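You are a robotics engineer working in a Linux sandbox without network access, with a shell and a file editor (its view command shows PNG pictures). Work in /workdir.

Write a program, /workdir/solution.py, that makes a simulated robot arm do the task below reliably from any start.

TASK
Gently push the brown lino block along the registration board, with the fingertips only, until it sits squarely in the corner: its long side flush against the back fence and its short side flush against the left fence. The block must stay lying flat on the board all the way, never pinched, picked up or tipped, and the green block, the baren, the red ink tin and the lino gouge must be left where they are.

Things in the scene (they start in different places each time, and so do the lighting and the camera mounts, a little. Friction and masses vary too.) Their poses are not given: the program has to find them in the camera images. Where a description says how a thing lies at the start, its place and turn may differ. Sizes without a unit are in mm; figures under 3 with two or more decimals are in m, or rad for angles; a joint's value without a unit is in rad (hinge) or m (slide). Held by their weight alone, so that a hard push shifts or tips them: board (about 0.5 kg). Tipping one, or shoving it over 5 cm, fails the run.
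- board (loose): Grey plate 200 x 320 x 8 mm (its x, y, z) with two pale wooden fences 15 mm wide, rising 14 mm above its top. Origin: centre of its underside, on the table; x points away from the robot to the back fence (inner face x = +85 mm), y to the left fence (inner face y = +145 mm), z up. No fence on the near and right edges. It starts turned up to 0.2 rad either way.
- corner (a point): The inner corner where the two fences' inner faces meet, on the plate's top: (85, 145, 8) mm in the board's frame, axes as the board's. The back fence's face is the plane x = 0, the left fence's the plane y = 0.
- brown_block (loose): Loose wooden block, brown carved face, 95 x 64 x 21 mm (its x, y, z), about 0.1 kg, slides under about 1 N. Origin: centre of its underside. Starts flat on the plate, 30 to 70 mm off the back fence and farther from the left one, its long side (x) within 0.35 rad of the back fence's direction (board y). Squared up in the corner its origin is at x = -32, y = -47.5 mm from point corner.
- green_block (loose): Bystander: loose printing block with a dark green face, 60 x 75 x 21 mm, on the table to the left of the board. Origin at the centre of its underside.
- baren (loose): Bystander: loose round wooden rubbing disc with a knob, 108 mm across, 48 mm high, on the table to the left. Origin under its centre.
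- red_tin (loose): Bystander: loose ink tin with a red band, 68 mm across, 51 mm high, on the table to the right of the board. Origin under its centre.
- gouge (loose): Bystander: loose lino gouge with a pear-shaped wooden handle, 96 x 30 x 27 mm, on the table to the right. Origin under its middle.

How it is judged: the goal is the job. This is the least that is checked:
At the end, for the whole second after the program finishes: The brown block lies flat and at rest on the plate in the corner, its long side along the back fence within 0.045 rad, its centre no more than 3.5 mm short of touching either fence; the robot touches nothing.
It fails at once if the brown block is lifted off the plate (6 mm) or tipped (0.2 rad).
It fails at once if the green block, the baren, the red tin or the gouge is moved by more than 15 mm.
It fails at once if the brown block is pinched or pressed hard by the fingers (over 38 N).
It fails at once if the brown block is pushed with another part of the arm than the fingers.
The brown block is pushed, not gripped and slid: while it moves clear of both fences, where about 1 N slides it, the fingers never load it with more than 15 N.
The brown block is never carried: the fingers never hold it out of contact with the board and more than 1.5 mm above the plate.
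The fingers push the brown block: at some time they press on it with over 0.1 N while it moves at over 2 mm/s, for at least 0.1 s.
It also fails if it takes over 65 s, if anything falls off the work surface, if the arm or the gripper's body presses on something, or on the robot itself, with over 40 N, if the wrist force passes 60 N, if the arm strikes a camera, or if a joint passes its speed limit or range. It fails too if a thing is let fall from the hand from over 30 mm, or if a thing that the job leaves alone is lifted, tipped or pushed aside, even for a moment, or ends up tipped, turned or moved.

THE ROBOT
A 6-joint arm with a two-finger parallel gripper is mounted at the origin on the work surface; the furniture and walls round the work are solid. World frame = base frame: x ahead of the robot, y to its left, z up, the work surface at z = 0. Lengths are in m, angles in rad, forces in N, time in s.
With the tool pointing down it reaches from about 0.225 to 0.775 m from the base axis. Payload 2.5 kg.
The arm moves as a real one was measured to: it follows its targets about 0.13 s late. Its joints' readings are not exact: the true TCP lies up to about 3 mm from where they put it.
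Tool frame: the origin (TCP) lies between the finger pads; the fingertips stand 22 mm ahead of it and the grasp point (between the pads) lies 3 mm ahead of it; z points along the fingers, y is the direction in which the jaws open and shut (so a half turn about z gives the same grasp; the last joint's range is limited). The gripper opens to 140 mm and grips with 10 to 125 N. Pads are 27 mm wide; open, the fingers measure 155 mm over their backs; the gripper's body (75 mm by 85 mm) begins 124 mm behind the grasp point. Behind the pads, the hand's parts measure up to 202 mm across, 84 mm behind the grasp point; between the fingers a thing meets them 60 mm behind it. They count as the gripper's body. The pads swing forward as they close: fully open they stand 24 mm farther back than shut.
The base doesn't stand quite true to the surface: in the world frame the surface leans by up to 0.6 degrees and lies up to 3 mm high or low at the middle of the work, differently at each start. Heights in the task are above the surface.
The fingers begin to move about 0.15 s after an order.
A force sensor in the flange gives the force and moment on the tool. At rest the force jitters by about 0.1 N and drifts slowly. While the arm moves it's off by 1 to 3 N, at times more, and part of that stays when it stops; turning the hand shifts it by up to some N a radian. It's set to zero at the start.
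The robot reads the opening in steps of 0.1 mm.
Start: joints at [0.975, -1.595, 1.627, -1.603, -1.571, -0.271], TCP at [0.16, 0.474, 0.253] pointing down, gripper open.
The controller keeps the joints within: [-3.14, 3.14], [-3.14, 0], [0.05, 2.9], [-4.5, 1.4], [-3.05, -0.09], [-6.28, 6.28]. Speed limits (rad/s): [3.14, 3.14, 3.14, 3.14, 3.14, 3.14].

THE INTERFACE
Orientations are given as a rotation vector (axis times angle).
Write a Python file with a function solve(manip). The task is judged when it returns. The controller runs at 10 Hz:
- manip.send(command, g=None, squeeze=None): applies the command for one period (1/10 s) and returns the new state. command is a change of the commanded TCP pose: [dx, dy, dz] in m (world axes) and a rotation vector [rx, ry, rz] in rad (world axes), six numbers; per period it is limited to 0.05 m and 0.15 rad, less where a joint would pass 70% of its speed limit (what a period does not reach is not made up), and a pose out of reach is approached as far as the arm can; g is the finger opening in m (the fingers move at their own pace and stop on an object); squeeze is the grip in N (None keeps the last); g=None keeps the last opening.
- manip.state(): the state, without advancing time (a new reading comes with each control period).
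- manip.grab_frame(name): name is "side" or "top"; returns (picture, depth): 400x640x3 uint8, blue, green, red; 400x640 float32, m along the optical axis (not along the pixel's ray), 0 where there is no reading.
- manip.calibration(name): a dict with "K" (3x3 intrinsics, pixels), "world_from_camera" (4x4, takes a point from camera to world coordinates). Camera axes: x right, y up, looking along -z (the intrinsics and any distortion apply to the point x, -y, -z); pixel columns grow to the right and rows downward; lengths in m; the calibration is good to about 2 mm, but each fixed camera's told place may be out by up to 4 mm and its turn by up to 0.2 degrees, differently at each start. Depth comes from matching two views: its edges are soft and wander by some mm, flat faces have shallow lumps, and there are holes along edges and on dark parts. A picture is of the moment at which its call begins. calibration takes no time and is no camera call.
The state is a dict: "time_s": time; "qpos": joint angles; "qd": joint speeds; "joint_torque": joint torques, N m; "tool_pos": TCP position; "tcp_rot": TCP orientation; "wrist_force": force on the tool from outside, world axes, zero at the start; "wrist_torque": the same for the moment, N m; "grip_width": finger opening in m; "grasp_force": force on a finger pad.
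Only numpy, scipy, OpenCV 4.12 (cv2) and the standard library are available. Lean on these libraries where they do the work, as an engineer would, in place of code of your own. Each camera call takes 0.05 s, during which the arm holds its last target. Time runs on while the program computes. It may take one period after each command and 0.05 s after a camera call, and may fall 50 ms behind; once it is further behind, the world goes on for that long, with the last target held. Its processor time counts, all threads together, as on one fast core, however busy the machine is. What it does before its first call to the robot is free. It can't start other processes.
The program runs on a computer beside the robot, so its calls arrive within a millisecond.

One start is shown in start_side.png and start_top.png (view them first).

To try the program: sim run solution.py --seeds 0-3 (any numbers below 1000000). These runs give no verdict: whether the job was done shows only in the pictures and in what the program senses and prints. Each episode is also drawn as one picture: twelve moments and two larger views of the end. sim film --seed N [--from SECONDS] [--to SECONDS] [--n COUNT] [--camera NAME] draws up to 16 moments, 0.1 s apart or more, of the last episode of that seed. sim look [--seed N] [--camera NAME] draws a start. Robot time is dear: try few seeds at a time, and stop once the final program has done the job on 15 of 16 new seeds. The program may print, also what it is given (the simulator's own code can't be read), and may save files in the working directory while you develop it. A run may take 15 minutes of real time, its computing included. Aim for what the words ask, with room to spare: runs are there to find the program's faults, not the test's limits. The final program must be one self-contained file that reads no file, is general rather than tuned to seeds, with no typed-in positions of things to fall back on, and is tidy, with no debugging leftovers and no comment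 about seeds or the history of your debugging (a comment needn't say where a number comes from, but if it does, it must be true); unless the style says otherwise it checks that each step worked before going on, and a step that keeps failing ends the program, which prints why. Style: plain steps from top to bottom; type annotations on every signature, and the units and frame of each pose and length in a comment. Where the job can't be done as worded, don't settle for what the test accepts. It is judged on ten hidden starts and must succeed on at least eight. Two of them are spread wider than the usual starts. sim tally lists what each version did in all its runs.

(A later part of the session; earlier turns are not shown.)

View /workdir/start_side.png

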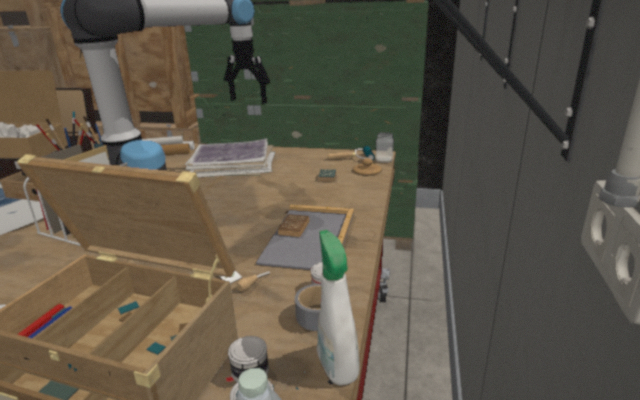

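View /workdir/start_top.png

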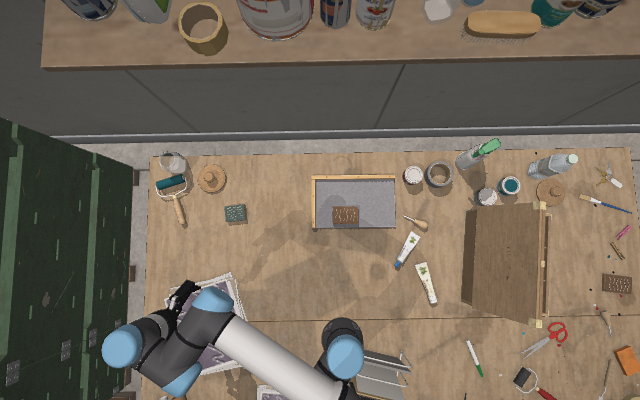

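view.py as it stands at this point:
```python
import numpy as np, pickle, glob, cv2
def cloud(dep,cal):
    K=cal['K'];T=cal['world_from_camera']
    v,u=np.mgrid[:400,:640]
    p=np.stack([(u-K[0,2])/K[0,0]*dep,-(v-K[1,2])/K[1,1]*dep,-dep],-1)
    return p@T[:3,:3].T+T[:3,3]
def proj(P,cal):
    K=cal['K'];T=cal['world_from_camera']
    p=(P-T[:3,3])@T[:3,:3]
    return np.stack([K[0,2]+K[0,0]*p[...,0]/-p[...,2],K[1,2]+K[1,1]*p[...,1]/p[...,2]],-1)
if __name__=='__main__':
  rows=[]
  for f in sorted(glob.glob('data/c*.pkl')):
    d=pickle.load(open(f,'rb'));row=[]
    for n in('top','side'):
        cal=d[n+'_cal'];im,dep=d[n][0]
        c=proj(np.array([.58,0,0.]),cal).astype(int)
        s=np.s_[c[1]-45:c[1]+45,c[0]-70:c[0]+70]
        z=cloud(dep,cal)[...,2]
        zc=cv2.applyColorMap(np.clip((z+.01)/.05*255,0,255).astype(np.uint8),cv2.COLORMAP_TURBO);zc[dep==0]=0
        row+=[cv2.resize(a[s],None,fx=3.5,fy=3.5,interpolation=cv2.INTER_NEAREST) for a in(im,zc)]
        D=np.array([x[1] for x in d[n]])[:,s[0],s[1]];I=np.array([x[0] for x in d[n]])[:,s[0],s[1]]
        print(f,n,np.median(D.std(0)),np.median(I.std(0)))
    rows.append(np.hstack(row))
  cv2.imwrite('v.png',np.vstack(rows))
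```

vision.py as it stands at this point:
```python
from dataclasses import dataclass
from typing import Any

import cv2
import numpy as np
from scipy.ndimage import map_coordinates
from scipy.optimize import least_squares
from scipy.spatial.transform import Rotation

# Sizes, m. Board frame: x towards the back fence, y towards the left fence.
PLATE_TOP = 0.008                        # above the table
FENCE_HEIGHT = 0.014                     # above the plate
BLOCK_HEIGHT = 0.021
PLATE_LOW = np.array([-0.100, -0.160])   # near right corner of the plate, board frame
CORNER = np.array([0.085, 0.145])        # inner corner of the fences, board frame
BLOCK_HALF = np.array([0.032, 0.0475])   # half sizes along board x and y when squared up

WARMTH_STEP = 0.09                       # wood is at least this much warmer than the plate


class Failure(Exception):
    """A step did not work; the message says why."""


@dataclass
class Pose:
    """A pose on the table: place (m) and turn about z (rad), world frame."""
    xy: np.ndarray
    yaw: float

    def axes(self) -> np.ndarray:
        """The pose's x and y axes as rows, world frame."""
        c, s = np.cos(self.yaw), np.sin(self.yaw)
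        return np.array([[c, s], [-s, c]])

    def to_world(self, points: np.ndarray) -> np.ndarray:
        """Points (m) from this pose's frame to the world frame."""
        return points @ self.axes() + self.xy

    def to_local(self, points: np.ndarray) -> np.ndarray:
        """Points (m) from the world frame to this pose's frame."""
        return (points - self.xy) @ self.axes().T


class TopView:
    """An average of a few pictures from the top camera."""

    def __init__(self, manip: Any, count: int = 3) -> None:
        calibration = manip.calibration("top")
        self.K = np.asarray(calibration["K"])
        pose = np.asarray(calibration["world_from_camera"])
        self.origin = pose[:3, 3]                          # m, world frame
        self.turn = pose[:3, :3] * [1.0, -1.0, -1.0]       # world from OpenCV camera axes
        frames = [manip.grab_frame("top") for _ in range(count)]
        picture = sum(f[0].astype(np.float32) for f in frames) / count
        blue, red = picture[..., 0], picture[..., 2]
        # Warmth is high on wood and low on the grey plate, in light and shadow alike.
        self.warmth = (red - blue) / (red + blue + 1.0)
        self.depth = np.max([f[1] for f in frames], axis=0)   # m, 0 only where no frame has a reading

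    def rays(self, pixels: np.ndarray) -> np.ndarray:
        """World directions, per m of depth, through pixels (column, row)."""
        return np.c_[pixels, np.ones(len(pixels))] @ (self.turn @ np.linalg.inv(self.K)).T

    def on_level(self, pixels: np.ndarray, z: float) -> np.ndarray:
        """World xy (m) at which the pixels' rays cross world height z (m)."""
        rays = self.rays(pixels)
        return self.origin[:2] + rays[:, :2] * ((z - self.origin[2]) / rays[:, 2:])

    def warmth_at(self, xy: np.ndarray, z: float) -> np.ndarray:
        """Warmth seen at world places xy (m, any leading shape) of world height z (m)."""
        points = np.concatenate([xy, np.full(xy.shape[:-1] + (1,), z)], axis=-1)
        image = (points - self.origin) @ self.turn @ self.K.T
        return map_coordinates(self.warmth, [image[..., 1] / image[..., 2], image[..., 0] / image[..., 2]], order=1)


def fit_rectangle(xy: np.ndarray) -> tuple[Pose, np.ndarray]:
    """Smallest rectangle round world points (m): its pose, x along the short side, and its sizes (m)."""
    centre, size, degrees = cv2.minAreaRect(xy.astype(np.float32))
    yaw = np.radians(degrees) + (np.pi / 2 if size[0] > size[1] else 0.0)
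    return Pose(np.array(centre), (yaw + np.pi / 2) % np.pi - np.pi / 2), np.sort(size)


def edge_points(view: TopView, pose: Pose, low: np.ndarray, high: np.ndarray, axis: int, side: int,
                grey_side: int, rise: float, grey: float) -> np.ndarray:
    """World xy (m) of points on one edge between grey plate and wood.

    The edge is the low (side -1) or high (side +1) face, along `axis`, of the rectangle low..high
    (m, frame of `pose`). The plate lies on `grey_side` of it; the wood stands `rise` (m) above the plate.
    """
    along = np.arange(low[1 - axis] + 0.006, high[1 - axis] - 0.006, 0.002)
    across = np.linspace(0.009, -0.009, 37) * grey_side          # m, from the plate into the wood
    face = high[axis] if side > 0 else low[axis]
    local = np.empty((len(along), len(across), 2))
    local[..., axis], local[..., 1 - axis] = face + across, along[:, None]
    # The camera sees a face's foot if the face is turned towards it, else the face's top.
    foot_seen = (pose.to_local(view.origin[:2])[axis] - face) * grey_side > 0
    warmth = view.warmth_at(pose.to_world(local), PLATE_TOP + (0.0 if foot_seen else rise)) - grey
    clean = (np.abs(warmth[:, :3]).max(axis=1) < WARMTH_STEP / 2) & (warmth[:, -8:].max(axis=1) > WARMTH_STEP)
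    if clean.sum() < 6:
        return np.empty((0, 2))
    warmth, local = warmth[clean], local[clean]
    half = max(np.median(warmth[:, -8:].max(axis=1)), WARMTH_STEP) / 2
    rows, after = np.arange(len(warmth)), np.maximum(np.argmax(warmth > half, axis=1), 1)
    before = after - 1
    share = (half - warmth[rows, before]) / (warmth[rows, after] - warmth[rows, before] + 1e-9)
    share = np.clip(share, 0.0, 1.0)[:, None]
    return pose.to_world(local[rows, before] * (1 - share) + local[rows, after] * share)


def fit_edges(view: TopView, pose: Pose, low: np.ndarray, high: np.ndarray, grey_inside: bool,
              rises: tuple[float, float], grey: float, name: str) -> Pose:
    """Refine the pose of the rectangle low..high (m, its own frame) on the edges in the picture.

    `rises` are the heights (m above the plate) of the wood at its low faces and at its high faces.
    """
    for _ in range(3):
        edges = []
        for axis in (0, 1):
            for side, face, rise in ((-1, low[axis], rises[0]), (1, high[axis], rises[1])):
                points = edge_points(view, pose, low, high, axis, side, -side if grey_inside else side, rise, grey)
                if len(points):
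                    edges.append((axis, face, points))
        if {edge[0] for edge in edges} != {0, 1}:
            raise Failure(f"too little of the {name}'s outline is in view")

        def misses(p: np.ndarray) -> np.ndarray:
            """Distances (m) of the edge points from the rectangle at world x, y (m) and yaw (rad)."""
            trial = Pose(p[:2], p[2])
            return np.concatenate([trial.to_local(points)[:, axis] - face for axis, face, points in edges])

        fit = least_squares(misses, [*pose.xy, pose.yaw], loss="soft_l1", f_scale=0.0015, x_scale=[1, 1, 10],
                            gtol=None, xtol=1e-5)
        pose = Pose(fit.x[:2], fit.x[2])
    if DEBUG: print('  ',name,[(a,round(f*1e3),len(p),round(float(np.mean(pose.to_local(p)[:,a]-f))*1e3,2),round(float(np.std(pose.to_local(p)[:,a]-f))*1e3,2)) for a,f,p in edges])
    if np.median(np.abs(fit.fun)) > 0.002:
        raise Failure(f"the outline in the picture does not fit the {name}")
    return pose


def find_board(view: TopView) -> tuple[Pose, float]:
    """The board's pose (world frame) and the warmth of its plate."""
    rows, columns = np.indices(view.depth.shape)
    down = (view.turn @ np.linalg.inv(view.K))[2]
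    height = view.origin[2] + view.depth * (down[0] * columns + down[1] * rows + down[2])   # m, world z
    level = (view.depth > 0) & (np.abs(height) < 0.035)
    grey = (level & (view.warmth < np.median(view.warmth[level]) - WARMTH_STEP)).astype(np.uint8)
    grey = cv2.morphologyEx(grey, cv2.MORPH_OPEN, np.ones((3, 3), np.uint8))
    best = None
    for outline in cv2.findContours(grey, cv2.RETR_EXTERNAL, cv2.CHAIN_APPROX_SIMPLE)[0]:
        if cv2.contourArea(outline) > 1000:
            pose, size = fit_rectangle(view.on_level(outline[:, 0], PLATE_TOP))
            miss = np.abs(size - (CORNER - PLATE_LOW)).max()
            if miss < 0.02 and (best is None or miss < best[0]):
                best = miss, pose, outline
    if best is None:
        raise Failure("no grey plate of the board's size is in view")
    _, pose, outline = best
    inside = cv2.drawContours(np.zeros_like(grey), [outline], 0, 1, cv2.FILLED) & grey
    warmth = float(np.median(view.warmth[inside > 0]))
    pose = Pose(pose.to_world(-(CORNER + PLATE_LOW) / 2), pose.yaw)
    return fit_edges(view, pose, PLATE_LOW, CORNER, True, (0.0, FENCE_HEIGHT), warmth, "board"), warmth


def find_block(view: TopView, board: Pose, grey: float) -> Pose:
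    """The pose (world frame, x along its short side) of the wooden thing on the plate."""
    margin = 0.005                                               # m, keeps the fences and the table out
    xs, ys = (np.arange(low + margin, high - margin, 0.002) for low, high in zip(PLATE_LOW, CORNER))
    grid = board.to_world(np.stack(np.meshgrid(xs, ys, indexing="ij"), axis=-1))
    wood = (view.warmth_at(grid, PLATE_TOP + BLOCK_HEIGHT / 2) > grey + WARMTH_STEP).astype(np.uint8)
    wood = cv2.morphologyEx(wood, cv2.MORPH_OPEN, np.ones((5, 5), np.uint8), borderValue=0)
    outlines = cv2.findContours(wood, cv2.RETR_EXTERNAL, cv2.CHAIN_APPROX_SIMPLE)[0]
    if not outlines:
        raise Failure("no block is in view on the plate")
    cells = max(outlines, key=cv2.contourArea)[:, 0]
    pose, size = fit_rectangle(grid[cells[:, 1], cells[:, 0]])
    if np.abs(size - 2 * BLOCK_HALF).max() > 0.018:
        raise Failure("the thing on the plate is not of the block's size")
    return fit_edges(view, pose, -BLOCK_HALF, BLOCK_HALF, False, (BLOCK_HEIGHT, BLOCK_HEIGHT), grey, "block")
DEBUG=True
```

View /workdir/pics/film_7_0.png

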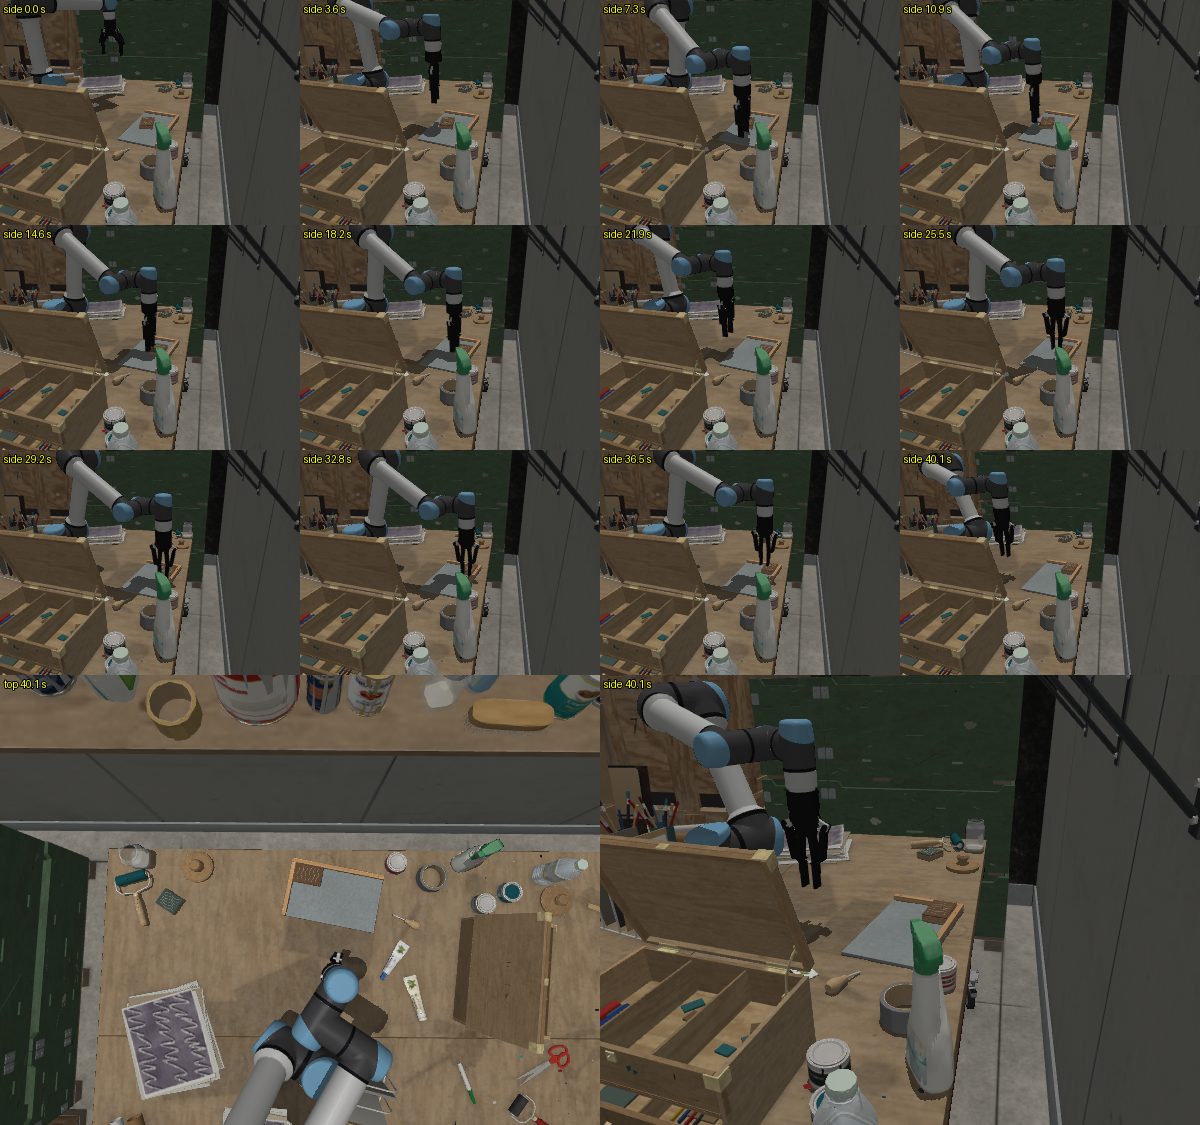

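```bash
cd /workdir; python3 - <<'E'
v=open('vision.py').read()
vis=v[v.index('class Failure'):v.index('DEBUG=True')]
vis=''.join(l for l in vis.splitlines(True) if 'if DEBUG' not in l)
head='''"""Push the brown lino block into the corner of the registration board.

The top camera finds the board and the block. Two fingertips, side by side, push the block's long
side until the pads feel the back fence, then its short side until they feel the left fence, then
the long side once more to seat it. After each push the hand withdraws and the camera checks it.

Units are m, rad, N and s. The board's frame has x towards the back fence, y towards the left fence.
"""
from dataclasses import dataclass
from typing import Any

import cv2
import numpy as np
from scipy.ndimage import map_coordinates
from scipy.optimize import least_squares
from scipy.spatial.transform import Rotation

# The things
PLATE_TOP = 0.008                        # m above the table
FENCE_HEIGHT = 0.014                     # m above the plate
BLOCK_HEIGHT = 0.021                     # m
PLATE_LOW = np.array([-0.100, -0.160])   # m, board frame: near right corner of the plate
CORNER = np.array([0.085, 0.145])        # m, board frame: inner corner of the fences
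BLOCK_HALF = np.array([0.032, 0.0475])   # m, half sizes along the board's x and y when squared up
BACK, LEFT = 0, 1                        # the fences, as the board axis that points at each
FENCE_NAMES = ("back", "left")
WARMTH_STEP = 0.09                       # wood looks at least this much warmer than the plate

# The hand
PERIOD = 0.1                             # s
TIP_AHEAD = 0.022                        # m from the TCP to the fingertips
PAD_HALF = 0.0135                        # m from the TCP to the pads' pushing edges, along tool x
OPENINGS = (0.055, 0.028)                # m, for pushing on the long side and on the short side

# The motions
HOVER_Z = 0.080                          # m, world z of the TCP when it passes over the board
LOOK_Z = 0.120                           # m, world z of the TCP while the camera looks
LOOK_RADIUS = 0.280                      # m from the base axis to the TCP while the camera looks
TIP_CLEARANCE = 0.006                    # m from the plate to the fingertips while they push
PUSH_SPEED = 0.030                       # m/s
CREEP_SPEED = 0.004                      # m/s, wherever a fence or the plate may be met
PUSH_TURN_RATE = 0.3                     # rad/s
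FIRST_DOUBT = 0.012                      # m, allowance for camera and arm to disagree on a place
LATER_DOUBT = 0.004                      # m, the same once a push has measured the difference
PUSH_TIME = 9.0                          # s, allowance for a push and its check, less the stroke
TIME_LIMIT = 64.0                        # s

# The checks
TOUCH_LOAD = 0.02                        # N on a pad: it touches something
BLOCK_LOAD = 0.5                         # N on a pad: the most that the sliding block is expected to take
FENCE_LOAD = 0.2                         # N on a pad, above the sliding load: the block is at a fence
BUMP_FORCE = 8.0                         # N, change of wrist force: the hand has run into something
GAP_LIMIT = 0.002                        # m, largest gap in the picture that counts as flush
SKEW_LIMIT = 0.03                        # rad, largest skew in the picture that counts as square
TRIES = 3


'''
tail='''

@dataclass
class Scene:
    """What the top camera saw."""
    board: Pose      # world frame
    block: Pose      # world frame, x along its short side
    grey: float      # warmth of the plate

    def gaps(self) -> np.ndarray:
        """How far (m) the block's centre has yet to go towards the back and the left fence."""
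        return CORNER - BLOCK_HALF - self.board.to_local(self.block.xy)

    def skew(self) -> float:
        """The block's turn (rad) from square with the board."""
        return (self.block.yaw - self.board.yaw + np.pi / 2) % np.pi - np.pi / 2

    def flush(self, fence: int) -> bool:
        """Whether the block lies squarely against that fence."""
        return self.gaps()[fence] < GAP_LIMIT and abs(self.skew()) < SKEW_LIMIT

    def __str__(self) -> str:
        back, left = self.gaps() * 1000
        return f"gaps {back:.1f} mm (back), {left:.1f} mm (left), skew {self.skew():.3f} rad"


def look(manip: Any, last: Scene | None = None) -> Scene:
    """Find the board, starting from where it last was, and the block on it."""
    for _ in range(TRIES):
        view = TopView(manip)
        try:
            board, grey = find_plate(view) if last is None else (last.board, last.grey)
            board = fit_edges(view, board, PLATE_LOW, CORNER, True, (0.0, FENCE_HEIGHT), grey, "board")
            return Scene(board, find_block(view, board, grey), grey)
        except Failure as failure:
            reason = failure
    raise reason


class Hand:
    """The gripper, pointing down. Places are the TCP's (m, world frame); yaw is that of tool x (rad)."""

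    def __init__(self, manip: Any) -> None:
        self.manip = manip
        self.state = manip.state()
        turn = Rotation.from_rotvec(self.state["tcp_rot"]).as_matrix()
        self.target = np.array(self.state["tool_pos"])
        self.yaw = float(np.arctan2(turn[1, 0], turn[0, 0]))
        self.opening = float(self.state["grip_width"])

    def step(self, target: np.ndarray, yaw: float) -> None:
        """Command a nearby pose for one period."""
        self.state = self.manip.send([*(target - self.target), 0.0, 0.0, yaw - self.yaw], g=self.opening)
        self.target, self.yaw = target, yaw

    def move(self, xy: np.ndarray, z: float, yaw: float, speed: float = 0.35, guarded: bool = False) -> None:
        """Go smoothly along a straight line, at up to `speed` (m/s); if guarded, back out of any touch."""
        start, start_yaw, goal = self.target, self.yaw, np.array([*xy, z])
        duration = 1.5 * max(np.linalg.norm(goal - start) / speed, abs(yaw - start_yaw) / 1.3)
        for t in np.linspace(0.0, 1.0, int(duration / PERIOD) + 3)[1:]:
            share = t * t * (3 - 2 * t)
            self.step(start + share * (goal - start), start_yaw + share * (yaw - start_yaw))
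            if guarded and self.state["grasp_force"] > BLOCK_LOAD:
                self.recoil()
                raise Failure("the fingers met something on their way down")

    def settle(self) -> None:
        """Wait until the arm and the fingers have reached their targets."""
        for _ in range(20):
            if (np.linalg.norm(self.state["tool_pos"] - self.target) < 0.0015
                    and abs(self.state["grip_width"] - self.opening) < 0.002):
                return
            self.step(self.target, self.yaw)
        raise Failure("the hand did not reach its target")

    def recoil(self, extra: float = 0.002) -> None:
        """Reverse at once, to `extra` (m) short of where the lagging arm has got to."""
        here = np.array(self.state["tool_pos"])
        lag = self.target - here
        self.step(here - extra * lag / max(np.linalg.norm(lag), 1e-6), self.yaw)

    def lower_at(self, xy: np.ndarray, z: float, yaw: float, opening: float) -> None:
        """Pass over to a place, set the fingers' opening (m) and come straight down."""
        self.opening = opening
        self.move(xy, HOVER_Z, yaw)
        self.settle()
        self.move(xy, z, yaw, speed=0.1, guarded=True)
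        self.settle()

    def rise(self) -> None:
        """Go straight up, clear of the things on the board."""
        self.move(self.target[:2], max(self.target[2], HOVER_Z), self.yaw, speed=0.2)


def feel_plate(hand: Hand, scene: Scene) -> float:
    """Touch the plate at the end away from the block; return the TCP's world z (m) at the touch."""
    ends = np.array([[0.0, PLATE_LOW[1] + 0.040], [0.0, CORNER[1] - 0.045]])     # m, board frame
    spot = max(scene.board.to_world(ends), key=lambda xy: np.linalg.norm(xy - scene.block.xy))
    expected, doubt = PLATE_TOP + TIP_AHEAD, 0.009                               # m, world z
    hand.lower_at(spot, expected + doubt, scene.board.yaw, OPENINGS[LEFT])
    while hand.target[2] > expected - doubt:
        hand.step(hand.target - [0.0, 0.0, CREEP_SPEED * PERIOD], hand.yaw)
        if hand.state["grasp_force"] > FENCE_LOAD:
            z = float(hand.state["tool_pos"][2])
            hand.recoil()
            hand.rise()
            return z
    raise Failure("the fingertips did not feel the plate where the camera saw it")


class Pusher:
    """Pushes the block to a fence, and keeps what each push teaches."""

    def __init__(self, hand: Hand, z: float) -> None:
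        self.hand = hand
        self.z = z                                   # m, world z of the TCP while pushing
        self.offset = np.zeros(2)                    # m, board axes: a place by the arm less by the camera
        self.doubt = np.full(2, FIRST_DOUBT)         # m, board axes: how far out the offset may be
        self.loads = [BLOCK_LOAD]                    # N on a pad while the block slid

    def stroke(self, scene: Scene, fence: int) -> list[tuple[np.ndarray, float, bool]]:
        """The hand's place (m, world frame), yaw (rad) and whether it creeps, for each period of a push.

        The hand starts square to the block's side and turns it square to the board on the way.
        """
        board, skew, doubt = scene.board, scene.skew(), self.doubt[fence]
        centre = scene.block.xy + self.offset @ board.axes()

        def waypoint(travel: float, turn: float, behind: float, creeps: bool) -> tuple[np.ndarray, float, bool]:
            """The hand `behind` (m) the block once that has gone `travel` (m) and has a skew of `turn` (rad)."""
            block = Pose(centre + travel * board.axes()[fence], board.yaw + turn)
            xy = block.xy - (BLOCK_HALF[fence] + PAD_HALF + behind) * block.axes()[fence]
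            return xy, block.yaw + fence * np.pi / 2, creeps

        def steps(span: float, rate: float) -> int:
            """The number of periods that a span takes at a rate per second."""
            return max(int(np.ceil(abs(span) / (rate * PERIOD))), 1)

        gap = scene.gaps()[fence]
        brisk = gap - doubt                          # m, travel that is sure not to reach the fence
        stand_off, end_off = doubt + 0.007, max(-brisk, 0.0)
        path = [waypoint(0.0, skew, behind, False)
                for behind in np.linspace(stand_off, end_off, steps(stand_off - end_off, PUSH_SPEED) + 1)]
        for t in np.linspace(0.0, 1.0, max(steps(max(brisk, 0.0), PUSH_SPEED), steps(skew, PUSH_TURN_RATE)) + 1)[1:]:
            path.append(waypoint(t * max(brisk, 0.0), (1 - t) * skew, end_off, False))
        creep = np.arange(brisk, gap + doubt + 0.002, CREEP_SPEED * PERIOD)
        return path + [waypoint(travel, 0.0, 0.0, True) for travel in creep]

    def push(self, scene: Scene, fence: int) -> Scene:
        """Push until the pads feel the fence, withdraw and look at the result."""
        hand = self.hand
        path = self.stroke(scene, fence)
        if hand.state["time_s"] + PUSH_TIME + len(path) * PERIOD > TIME_LIMIT:
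            raise Failure(f"no time is left for another push; {scene}")
        hand.lower_at(path[0][0], self.z, path[0][1], OPENINGS[fence])

        at_rest = np.array(hand.state["wrist_force"])
        touched, high = False, 0
        for xy, yaw, creeps in path[1:]:
            hand.step(np.array([*xy, self.z]), yaw)
            if np.linalg.norm(hand.state["wrist_force"] - at_rest) > BUMP_FORCE:
                hand.recoil()
                raise Failure("the hand ran into something while pushing")
            load = hand.state["grasp_force"]
            touched = touched or load > TOUCH_LOAD
            high = high + 1 if load > np.median(self.loads[-15:]) + FENCE_LOAD else 0
            if high >= (1 if creeps else 3):         # at speed, a brief rise may be just the first touch
                break
            if load > TOUCH_LOAD:
                self.loads.append(load)
        stop = np.array(hand.state["tool_pos"][:2])  # m, world frame
        hand.recoil()

        hand.move(stop - 0.005 * scene.board.axes()[fence], self.z, hand.yaw, speed=0.05)
        hand.rise()
        hand.move(scene.board.xy * LOOK_RADIUS / np.linalg.norm(scene.board.xy), LOOK_Z, scene.board.yaw + np.pi / 4)
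        hand.settle()
        scene = look(hand.manip, scene)
        print(f"Push to the {FENCE_NAMES[fence]} fence ({'felt' if high else 'not felt'}): {scene}")

        # The block's side now lies where the pads stopped, which ties the camera to the arm.
        if touched and abs(scene.skew()) < SKEW_LIMIT:
            self.offset[fence] = (stop - scene.block.xy) @ scene.board.axes()[fence] + BLOCK_HALF[fence] + PAD_HALF
            self.doubt[fence] = LATER_DOUBT
        return scene

    def seat(self, scene: Scene, fence: int) -> Scene:
        """Push until the camera sees the block flush against the fence."""
        for _ in range(TRIES):
            scene = self.push(scene, fence)
            if scene.flush(fence):
                return scene
        raise Failure(f"the block would not go flush against the {FENCE_NAMES[fence]} fence; {scene}")


def solve(manip: Any) -> None:
    """Do the job, or print why it could not be done."""
    hand = Hand(manip)
    try:
        # 1. Find the board and the block.
        first = look(manip)
        print(f"Found the block: {first}")

        # 2. Measure the plate's height by touch, so that the fingertips pass just above it.
        pusher = Pusher(hand, feel_plate(hand, first) + TIP_CLEARANCE)

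        # 3. Square the block up against the back fence.
        scene = pusher.seat(first, BACK)

        # 4. Slide it along that fence to the left fence.
        scene = pusher.seat(scene, LEFT)

        # 5. Close whatever gap the slide opened at the back fence.
        scene = pusher.seat(scene, BACK)

        # 6. Check that it is flush against both.
        if not scene.flush(LEFT):
            scene = pusher.seat(scene, LEFT)
        if not scene.flush(BACK):
            raise Failure(f"the block does not stay against both fences; {scene}")
        shift = np.linalg.norm(scene.board.to_world(CORNER) - first.board.to_world(CORNER))
        print(f"Done: the block is in the corner, which has shifted by {shift * 1000:.1f} mm.")
    except Failure as failure:
        print(f"Stopped: {failure}")
        hand.rise()
'''
vis=vis.replace('def find_board(view: TopView) -> tuple[Pose, float]:\n    """The board\'s pose (world frame) and the warmth of its plate."""','def find_plate(view: TopView) -> tuple[Pose, float]:\n    """The board\'s rough pose (world frame), from the grey patch of the plate\'s size, and its warmth."""')
vis=vis.replace('''    pose = Pose(pose.to_world(-(CORNER + PLATE_LOW) / 2), pose.yaw)
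    return fit_edges(view, pose, PLATE_LOW, CORNER, True, (0.0, FENCE_HEIGHT), warmth, "board"), warmth
''','''    return Pose(pose.to_world(-(CORNER + PLATE_LOW) / 2), pose.yaw), warmth
''')
open('solution.py','w').write(head+vis+tail)
E
cat > wrap.txt <<'E'

_solve=solve
def solve(manip):
    import pickle,os
    L=[];F=[]
    class W:
        def state(s): return manip.state()
        def calibration(s,n): return manip.calibration(n)
        def grab_frame(s,n):
            f=manip.grab_frame(n);F.append(f);return f
        def send(s,c,g=None,squeeze=None):
            st=manip.send(c,g=g);L.append((c,st));return st
    try: _solve(W())
    finally:
        n='data/run%02d.pkl'%int(abs(manip.calibration('top')['world_from_camera'][0,3])*1e6%100000)
        print(n);pickle.dump((L,F,manip.calibration('top')),open(n,'wb'))
E
cat solution.py wrap.txt > dev.py; sim run dev.py --seeds 0-3
```

```text
seed 0: ran (36.66 s, 0.06 s of it while the program computed)
  peaks (forces smoothed over 0.04 s; joint_speed as a share of its limit): {'wrist_N': 8.87, 'joint_speed': 0.43}
  printed:
    Found the block: gaps 81.3 mm (back), 79.0 mm (left), skew 0.258 rad
    Push to the back fence (felt): gaps 0.5 mm (back), 79.0 mm (left), skew -0.012 rad
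    Push to the left fence (felt): gaps -0.2 mm (back), 0.0 mm (left), skew -0.006 rad
    Push to the back fence (felt): gaps -0.2 mm (back), -0.1 mm (left), skew -0.008 rad
    Done: the block is in the corner, which has shifted by 0.3 mm.
    data/run81973.pkl
seed 1: ran (36.5 s)
  peaks (forces smoothed over 0.04 s; joint_speed as a share of its limit): {'wrist_N': 6.74, 'joint_speed': 0.43}
  printed:
    Found the block: gaps 91.8 mm (back), 71.3 mm (left), skew -0.090 rad
    Push to the back fence (felt): gaps 0.9 mm (back), 71.7 mm (left), skew -0.007 rad
    Push to the left fence (felt): gaps 0.6 mm (back), -0.4 mm (left), skew -0.007 rad
    Push to the back fence (felt): gaps 0.3 mm (back), -0.3 mm (left), skew -0.002 rad
    Done: the block is in the corner, which has shifted by 0.4 mm.
    data/run95123.pkl
seed 2: ran (35.37 s, 0.07 s of it while the program computed)
  peaks (forces smoothed over 0.04 s; joint_speed as a share of its limit): {'wrist_N': 7.99, 'joint_speed': 0.43}
  printed:
    Found the block: gaps 75.3 mm (back), 110.5 mm (left), skew -0.468 rad
    Push to the back fence (felt): gaps 0.6 mm (back), 112.2 mm (left), skew -0.008 rad
    Push to the left fence (felt): gaps 0.4 mm (back), -1.6 mm (left), skew 0.005 rad
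    Push to the back fence (felt): gaps 0.4 mm (back), -1.6 mm (left), skew 0.004 rad
    Done: the block is in the corner, which has shifted by 1.0 mm.
    data/run66096.pkl
seed 3: ran (41.4 s)
  peaks (forces smoothed over 0.04 s; joint_speed as a share of its limit): {'wrist_N': 6.52, 'joint_speed': 0.38}
  printed:
    Found the block: gaps 51.7 mm (back), 153.0 mm (left), skew -0.186 rad
    Push to the back fence (felt): gaps 0.2 mm (back), 152.9 mm (left), skew -0.001 rad
    Push to the left fence (felt): gaps -0.5 mm (back), 0.4 mm (left), skew -0.016 rad
    Push to the back fence (felt): gaps -0.4 mm (back), 0.5 mm (left), skew -0.009 rad
    Done: the block is in the corner, which has shifted by 0.7 mm.
    data/run70446.pkl
seed 0 drawn, picture: /workdir/pics/film_11_0.png
seed 1 drawn, picture: /workdir/pics/film_11_1.png
seed 2 drawn, picture: /workdir/pics/film_11_2.png
seed 3 drawn, picture: /workdir/pics/film_11_3.png
4 run
```

```bash
cd /workdir; cat > an.py <<'E'
import pickle,glob,sys,numpy as np,cv2,os
from view import proj
import solution as S
rows=[]
for f in sorted(glob.glob('data/run*.pkl'),key=os.path.getmtime)[-int(sys.argv[1]):]:
    L,F,cal=pickle.load(open(f,'rb'))
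    print(f);seg=[]
    for c,st in L:
        if st['grasp_force']>0: seg.append((st['time_s'],st['grasp_force'],st['tool_pos'][2]))
        elif seg:
            print('  t=%.1f z=%.1f'%(seg[0][0],seg[0][2]*1e3),' '.join('%d'%round(100*s[1]) for s in seg));seg=[]
    class M:
        i=0
        def calibration(s,n): return cal
        def grab_frame(s,n): s.i+=1;return F[-s.i]
    sc=S.look(M()); c=proj(np.r_[sc.block.xy,.02],cal).astype(int)
    im=F[-1][0][c[1]-24:c[1]+24,c[0]-28:c[0]+28]
    rows.append(cv2.resize(im,None,fx=7,fy=7,interpolation=cv2.INTER_CUBIC))
while len(rows)%4: rows.append(rows[0]*0)
cv2.imwrite('v.png',np.vstack([np.hstack(rows[i:i+4]) for i in range(0,len(rows),4)]))
E
python3 an.py 4
```

View /workdir/v.png

View /workdir/pics/film_11_3.png

```text
data/run66096.pkl
  t=6.0 z=28.5 370 30
  t=9.2 z=34.5 6 10 8 8 8 8 8 8 8 8 8 8 8 8 8 8 8 8 8 8 8 8 8 7 11 9 9 9 9 9 9 9 9 8 9 9 9 8 9 9 9 9 9 78
  t=18.8 z=34.5 10 14 16 16 17 16 16 16 16 16 17 16 16 16 16 16 16 15 16 16 16 16 17 16 16 17 16 16 16 16 17 17 16 16 15 16 16 16 16 16 16 16 16 16 16 16 16 16 16 16 16 16 16 16 16 16 16 16 16 16 16 16 16 16 80 1
  t=31.4 z=34.5 0 53
data/run81973.pkl
  t=7.0 z=29.5 14 399 44
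  t=10.4 z=35.4 12 12 13 12 11 10 9 9 9 9 9 9 9 9 9 9 9 9 9 9 9 9 9 9 8 13 11 11 10 10 10 10 10 10 9 9 9 9 9 9 9 9 9 9 9 68
  t=20.7 z=35.4 13 14 14 15 14 14 15 14 15 15 15 15 15 14 15 15 14 14 14 15 15 15 13 14 15 14 15 15 14 15 15 15 15 15 15 15 15 15 15 15 15 15 15 15 15 15 15 15 15 15 15 15 14 15 52 0
  t=32.8 z=35.4 26 43
data/run95123.pkl
  t=7.0 z=27.6 287 26
  t=10.4 z=33.6 19 13 12 12 12 12 12 13 12 12 12 12 12 12 12 12 12 12 12 12 12 12 12 12 12 12 11 16 14 13 12 12 12 12 12 12 12 12 12 12 12 12 12 12 12 12 12 12 12 12 12 12 12 12 12 12 12 12 12 49
  t=22.1 z=33.6 22 17 17 17 17 18 18 18 18 18 19 19 19 19 19 20 20 20 20 20 20 18 20 21 21 21 21 21 21 21 21 21 21 21 21 21 21 21 21 21 21 73 1
  t=32.6 z=33.6 13 52
data/run70446.pkl
  t=7.2 z=26.1 284 19
  t=10.6 z=32.1 39 17 17 18 18 18 18 18 18 18 18 18 18 18 16 18 18 17 17 18 18 18 18 18 18 18 18 18 18 18 19 18 18 19 18 18 18 18 18 18 18 18 18 18 76
  t=21.6 z=32.1 13 16 16 17 18 18 19 20 19 19 19 19 19 19 19 19 19 19 19 19 19 19 19 19 19 19 19 19 19 19 19 19 19 19 19 19 19 19 19 19 19 19 19 19 19 17 19 19 19 19 19 19 19 19 19 19 19 19 19 19 19 19 19 19 19 19 19 19 19 19 19 19 19 19 19 19 19 19 19 19 19 19 19 19 19 19 19 67 1
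  t=37.5 z=32.1 50
```

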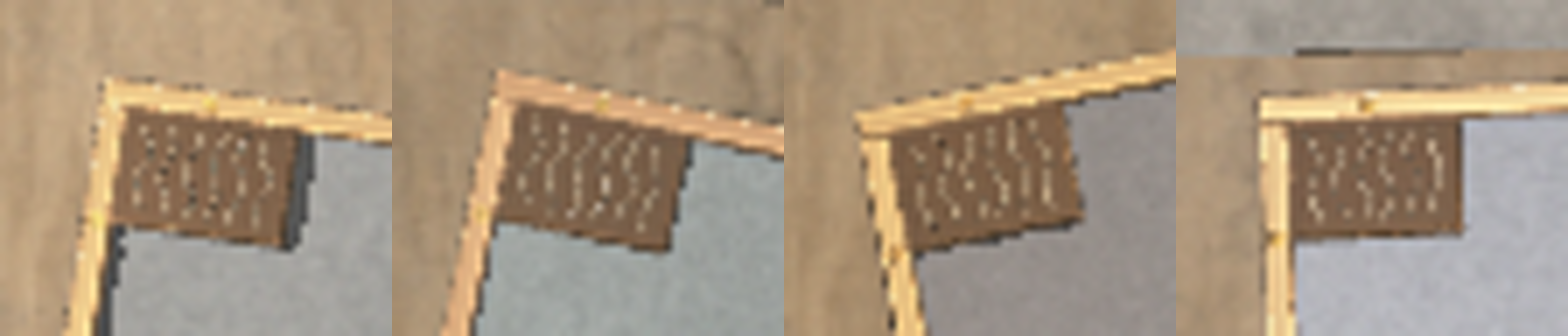

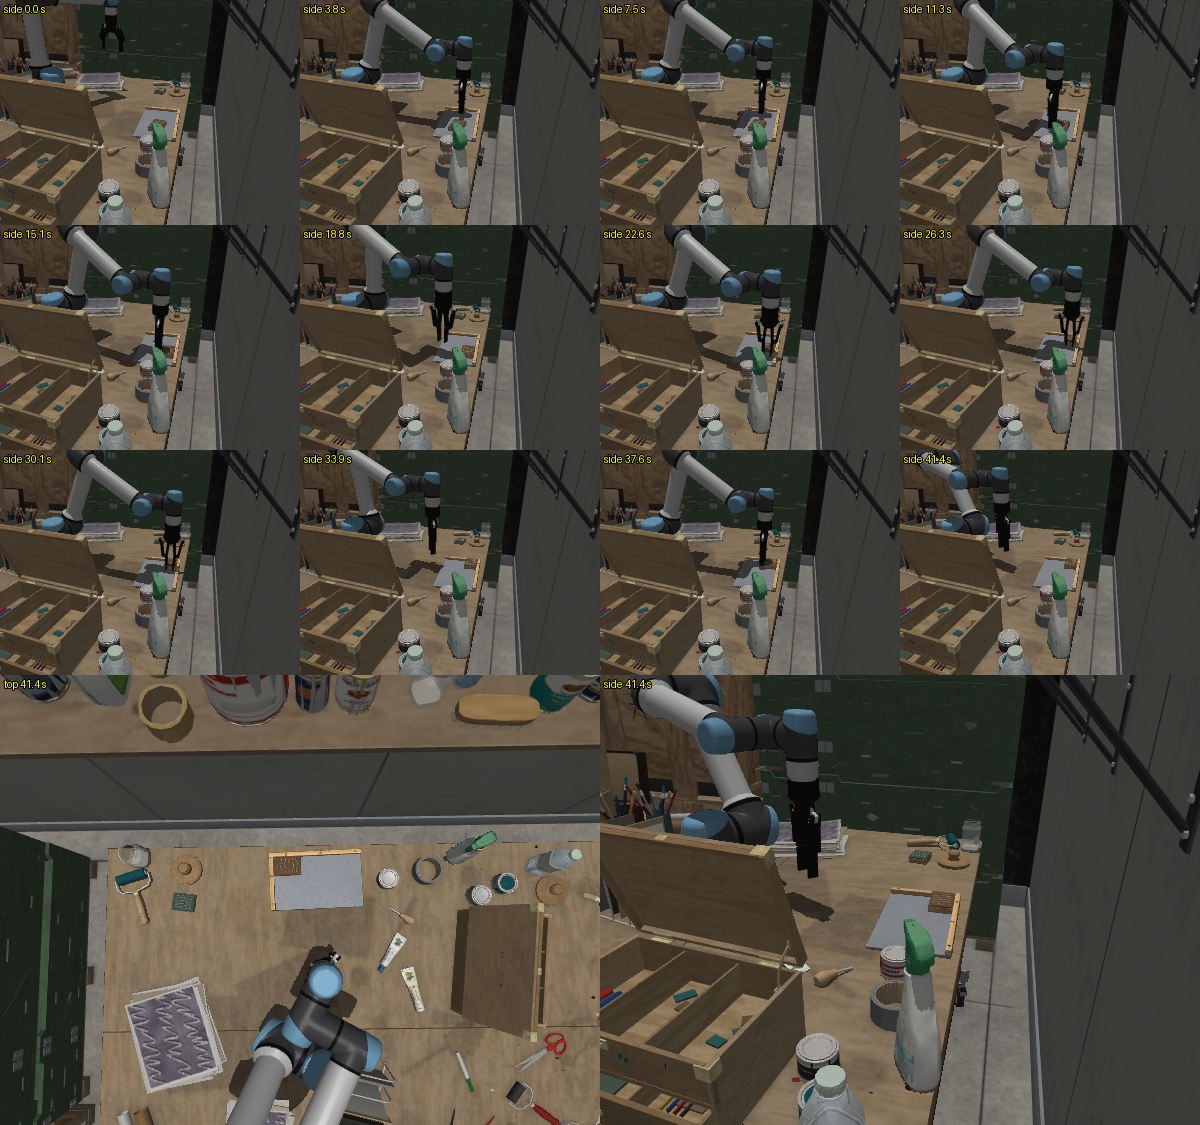

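```bash
cd /workdir; python3 - <<'E'
s=open('solution.py').read()
def r(a,b):
    global s
    assert s.count(a)==1,a
    s=s.replace(a,b)
r('''        self.loads = [BLOCK_LOAD]                    # N on a pad while the block slid''','''        self.loads = [BLOCK_LOAD], [BLOCK_LOAD]      # N on a pad while the block slid towards each fence''')
r('''    def push(self, scene: Scene, fence: int) -> Scene:
        """Push until the pads feel the fence, withdraw and look at the result."""
        hand = self.hand
        path = self.stroke(scene, fence)
        if hand.state["time_s"] + PUSH_TIME + len(path) * PERIOD > TIME_LIMIT:
            raise Failure(f"no time is left for another push; {scene}")
        hand.lower_at(path[0][0], self.z, path[0][1], OPENINGS[fence])

        at_rest = np.array(hand.state["wrist_force"])
        touched, high = False, 0
''','''    def push(self, before: Scene, fence: int) -> tuple[Scene, bool]:
        """Push until the pads feel the fence, withdraw and look; also tell whether the fence was met."""
        hand, loads = self.hand, self.loads[fence]
        ahead = before.board.axes()[fence]           # direction of the push, world frame
        path = self.stroke(before, fence)
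        if hand.state["time_s"] + PUSH_TIME + len(path) * PERIOD > TIME_LIMIT:
            raise Failure(f"no time is left for another push; {before}")
        hand.lower_at(path[0][0], self.z, path[0][1], OPENINGS[fence])

        # The board slides under a force that is lost in the wrist's noise, so the pads do the feeling.
        at_rest = np.array(hand.state["wrist_force"])
        touched, felt, high = False, False, 0
''')
r('''            high = high + 1 if load > np.median(self.loads[-15:]) + FENCE_LOAD else 0
            if high >= (1 if creeps else 3):         # at speed, a brief rise may be just the first touch
                break
            if load > TOUCH_LOAD:
                self.loads.append(load)
''','''            high = high + 1 if load > np.median(loads[-15:]) + FENCE_LOAD else 0
            felt = high >= (1 if creeps else 3)      # at speed, a brief rise may be just the first touch
            if felt:
                break
            if load > TOUCH_LOAD:
                loads.append(load)
''')
a=s.index("        hand.move(stop - 0.005"); b=s.index("        raise Failure(f\"the block would not go flush")
s=s[:a]+'''        hand.move(stop - BACK_OFF * ahead, self.z, hand.yaw, speed=0.05)
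        hand.rise()
        lookout = before.board.xy * LOOK_RADIUS / np.linalg.norm(before.board.xy)    # m, world frame
        hand.move(lookout, LOOK_Z, before.board.yaw + np.pi / 4)
        hand.settle()
        after = look(hand.manip, before)
        print(f"Push to the {FENCE_NAMES[fence]} fence ({'felt' if felt else 'not felt'}): {after}")

        # The block's side now lies where the pads stopped, which ties the camera to the arm.
        if touched and abs(after.skew()) < SKEW_LIMIT:
            self.offset[fence] = (stop - after.block.xy) @ ahead + BLOCK_HALF[fence] + PAD_HALF
            self.doubt[fence] = LATER_DOUBT
        return after, felt or bool((after.board.xy - before.board.xy) @ ahead > BOARD_NUDGE)

    def seat(self, scene: Scene, fence: int) -> Scene:
        """Push until the block has met the fence and the camera sees it flush against it."""
        for _ in range(TRIES):
            scene, met = self.push(scene, fence)
            if met and scene.flush(fence):
                return scene
'''+s[b:]
r('''PUSH_SPEED = 0.030 ''','''STAND_OFF = 0.007                        # m, least room between the descending pads and the block
BACK_OFF = 0.005                         # m that the pads withdraw from the block before they rise
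PUSH_SPEED = 0.030 ''')
r("doubt + 0.007, max(-brisk, 0.0)","doubt + STAND_OFF, max(-brisk, 0.0)    # m behind the block")
r('''GAP_LIMIT = 0.002 ''','''BOARD_NUDGE = 0.001                      # m, a shift of the board that shows the block met its fence
GAP_LIMIT = 0.002 ''')
r("creep = np.arange(brisk, gap + doubt + 0.002, CREEP_SPEED * PERIOD)","creep = np.arange(brisk, gap + doubt + GAP_LIMIT, CREEP_SPEED * PERIOD)    # m of travel")
r('''        gap = scene.gaps()[fence]
''','''        gap = scene.gaps()[fence]                    # m
''')
r("centre = scene.block.xy + self.offset @ board.axes()","centre = scene.block.xy + self.offset @ board.axes()    # m, world frame as the arm has it")
a=s.index("    ends = np.array([[0.0, PLATE_LOW"); b=s.index("        hand.step(hand.target - [0.0, 0.0, CREEP")
s=s[:a]+'''    on_left = scene.board.to_local(scene.block.xy)[1] > (PLATE_LOW[1] + CORNER[1]) / 2
    spot = np.array([0.0, PLATE_LOW[1] + 0.040 if on_left else CORNER[1] - 0.045])    # m, board frame
    highest, lowest = PLATE_TOP + TIP_AHEAD + np.array([0.009, -0.012])               # m, world z of the TCP
    hand.lower_at(scene.board.to_world(spot), highest, scene.board.yaw, OPENINGS[LEFT])
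    while hand.target[2] > lowest:
'''+s[b:]
r("high[1 - axis] - 0.006, 0.002)","high[1 - axis] - 0.006, 0.002)    # m, short of the corners")
r("np.linspace(0.009, -0.009, 37) * grey_side          # m","np.linspace(0.009, -0.009, 37) * grey_side                        # m")
r("    if np.median(np.abs(fit.fun)) > 0.002:","    if np.median(np.abs(fit.fun)) > 0.002:                       # m")
r("(np.abs(height) < 0.035)","(np.abs(height) < 0.035)          # within 0.035 m of the table")
r("if cv2.contourArea(outline) > 1000:","if cv2.contourArea(outline) > 1000:                      # pixels")
r("miss = np.abs(size - (CORNER - PLATE_LOW)).max()","miss = np.abs(size - (CORNER - PLATE_LOW)).max()     # m")
r("indexing=\"ij\"), axis=-1))","indexing=\"ij\"), axis=-1))    # m, world frame")
r(".max() > 0.018:",".max() > 0.018:              # m")
r('''"""Wait until the arm and the fingers have reached their targets."""''','''"""Wait until the arm is within 0.0015 m, and the fingers within 0.002 m, of their targets."""''')
r("first.board.to_world(CORNER))","first.board.to_world(CORNER))    # m")
open('solution.py','w').write(s)
E
awk 'length>120' solution.py; python3 an.py 1 >/dev/null && sim run solution.py --seeds 100-107
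```

```text
seed 100: ran (39.6 s)
  peaks (forces smoothed over 0.04 s; joint_speed as a share of its limit): {'wrist_N': 8.45, 'joint_speed': 0.41}
  printed:
    Found the block: gaps 41.8 mm (back), 121.4 mm (left), skew -0.071 rad
    Push to the back fence (felt): gaps 0.2 mm (back), 121.6 mm (left), skew -0.001 rad
    Push to the left fence (felt): gaps 0.0 mm (back), 0.2 mm (left), skew 0.000 rad
    Push to the back fence (felt): gaps -0.0 mm (back), 0.2 mm (left), skew 0.002 rad
    Done: the block is in the corner, which has shifted by 0.5 mm.
seed 101: ran (38.2 s)
  peaks (forces smoothed over 0.04 s; joint_speed as a share of its limit): {'wrist_N': 5.74, 'joint_speed': 0.38}
  printed:
    Found the block: gaps 66.3 mm (back), 82.3 mm (left), skew -0.068 rad
    Push to the back fence (felt): gaps 0.5 mm (back), 82.5 mm (left), skew -0.009 rad
    Push to the left fence (felt): gaps 0.1 mm (back), -0.4 mm (left), skew -0.012 rad
    Push to the back fence (felt): gaps 0.4 mm (back), -0.3 mm (left), skew -0.006 rad
    Done: the block is in the corner, which has shifted by 0.8 mm.
seed 102: ran (35.8 s)
  peaks (forces smoothed over 0.04 s; joint_speed as a share of its limit): {'wrist_N': 7.91, 'joint_speed': 0.4}
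  printed:
    Found the block: gaps 74.8 mm (back), 49.7 mm (left), skew 0.065 rad
    Push to the back fence (felt): gaps 0.3 mm (back), 49.8 mm (left), skew -0.004 rad
    Push to the left fence (felt): gaps 0.0 mm (back), -0.4 mm (left), skew -0.006 rad
    Push to the back fence (felt): gaps 0.1 mm (back), -0.5 mm (left), skew -0.004 rad
    Done: the block is in the corner, which has shifted by 0.7 mm.
seed 103: ran (35.4 s)
  peaks (forces smoothed over 0.04 s; joint_speed as a share of its limit): {'wrist_N': 4.54, 'joint_speed': 0.5}
  printed:
    Found the block: gaps 46.8 mm (back), 164.6 mm (left), skew 0.037 rad
    Push to the back fence (felt): gaps 0.7 mm (back), 164.6 mm (left), skew -0.012 rad
    Push to the left fence (felt): gaps 0.7 mm (back), -0.5 mm (left), skew 0.005 rad
    Push to the back fence (felt): gaps 0.4 mm (back), -0.5 mm (left), skew 0.002 rad
    Done: the block is in the corner, which has shifted by 0.6 mm.
seed 104: ran (40.0 s)
  peaks (forces smoothed over 0.04 s; joint_speed as a share of its limit): {'wrist_N': 4.36, 'joint_speed': 0.43}
  printed:
    Found the block: gaps 74.8 mm (back), 152.4 mm (left), skew 0.022 rad
    Push to the back fence (felt): gaps 0.6 mm (back), 152.6 mm (left), skew -0.007 rad
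    Push to the left fence (felt): gaps 0.5 mm (back), -0.4 mm (left), skew -0.001 rad
    Push to the back fence (felt): gaps 0.6 mm (back), -0.4 mm (left), skew 0.001 rad
    Done: the block is in the corner, which has shifted by 0.6 mm.
seed 105: ran (36.3 s)
  peaks (forces smoothed over 0.04 s; joint_speed as a share of its limit): {'wrist_N': 3.33, 'joint_speed': 0.37}
  printed:
    Found the block: gaps 61.0 mm (back), 167.2 mm (left), skew 0.179 rad
    Push to the back fence (felt): gaps 0.3 mm (back), 166.8 mm (left), skew -0.012 rad
    Push to the left fence (felt): gaps -0.1 mm (back), -0.7 mm (left), skew 0.010 rad
    Push to the back fence (felt): gaps -0.2 mm (back), -0.7 mm (left), skew 0.006 rad
    Done: the block is in the corner, which has shifted by 0.3 mm.
seed 106: ran (39.7 s)
  peaks (forces smoothed over 0.04 s; joint_speed as a share of its limit): {'wrist_N': 4.73, 'joint_speed': 0.51}
  printed:
    Found the block: gaps 98.5 mm (back), 133.6 mm (left), skew -0.210 rad
    Push to the back fence (felt): gaps 0.8 mm (back), 133.6 mm (left), skew -0.009 rad
    Push to the left fence (felt): gaps 0.2 mm (back), 0.2 mm (left), skew -0.012 rad
    Push to the back fence (felt): gaps 0.1 mm (back), 0.2 mm (left), skew -0.010 rad
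    Done: the block is in the corner, which has shifted by 0.6 mm.
seed 107: ran (42.1 s)
  peaks (forces smoothed over 0.04 s; joint_speed as a share of its limit): {'wrist_N': 6.59, 'joint_speed': 0.52}
  printed:
    Found the block: gaps 58.9 mm (back), 148.0 mm (left), skew 0.747 rad
    Push to the back fence (felt): gaps -0.6 mm (back), 148.2 mm (left), skew 0.002 rad
    Push to the left fence (felt): gaps -0.9 mm (back), -0.2 mm (left), skew -0.002 rad
    Push to the back fence (felt): gaps -0.8 mm (back), -0.1 mm (left), skew -0.007 rad
    Done: the block is in the corner, which has shifted by 0.7 mm.
seed 100 drawn, picture: /workdir/pics/film_19_100.png
seed 101 drawn, picture: /workdir/pics/film_19_101.png
seed 102 drawn, picture: /workdir/pics/film_19_102.png
seed 103 drawn, picture: /workdir/pics/film_19_103.png
seed 104 drawn, picture: /workdir/pics/film_19_104.png
seed 105 drawn, picture: /workdir/pics/film_19_105.png
seed 106 drawn, picture: /workdir/pics/film_19_106.png
seed 107 drawn, picture: /workdir/pics/film_19_107.png
8 run
```

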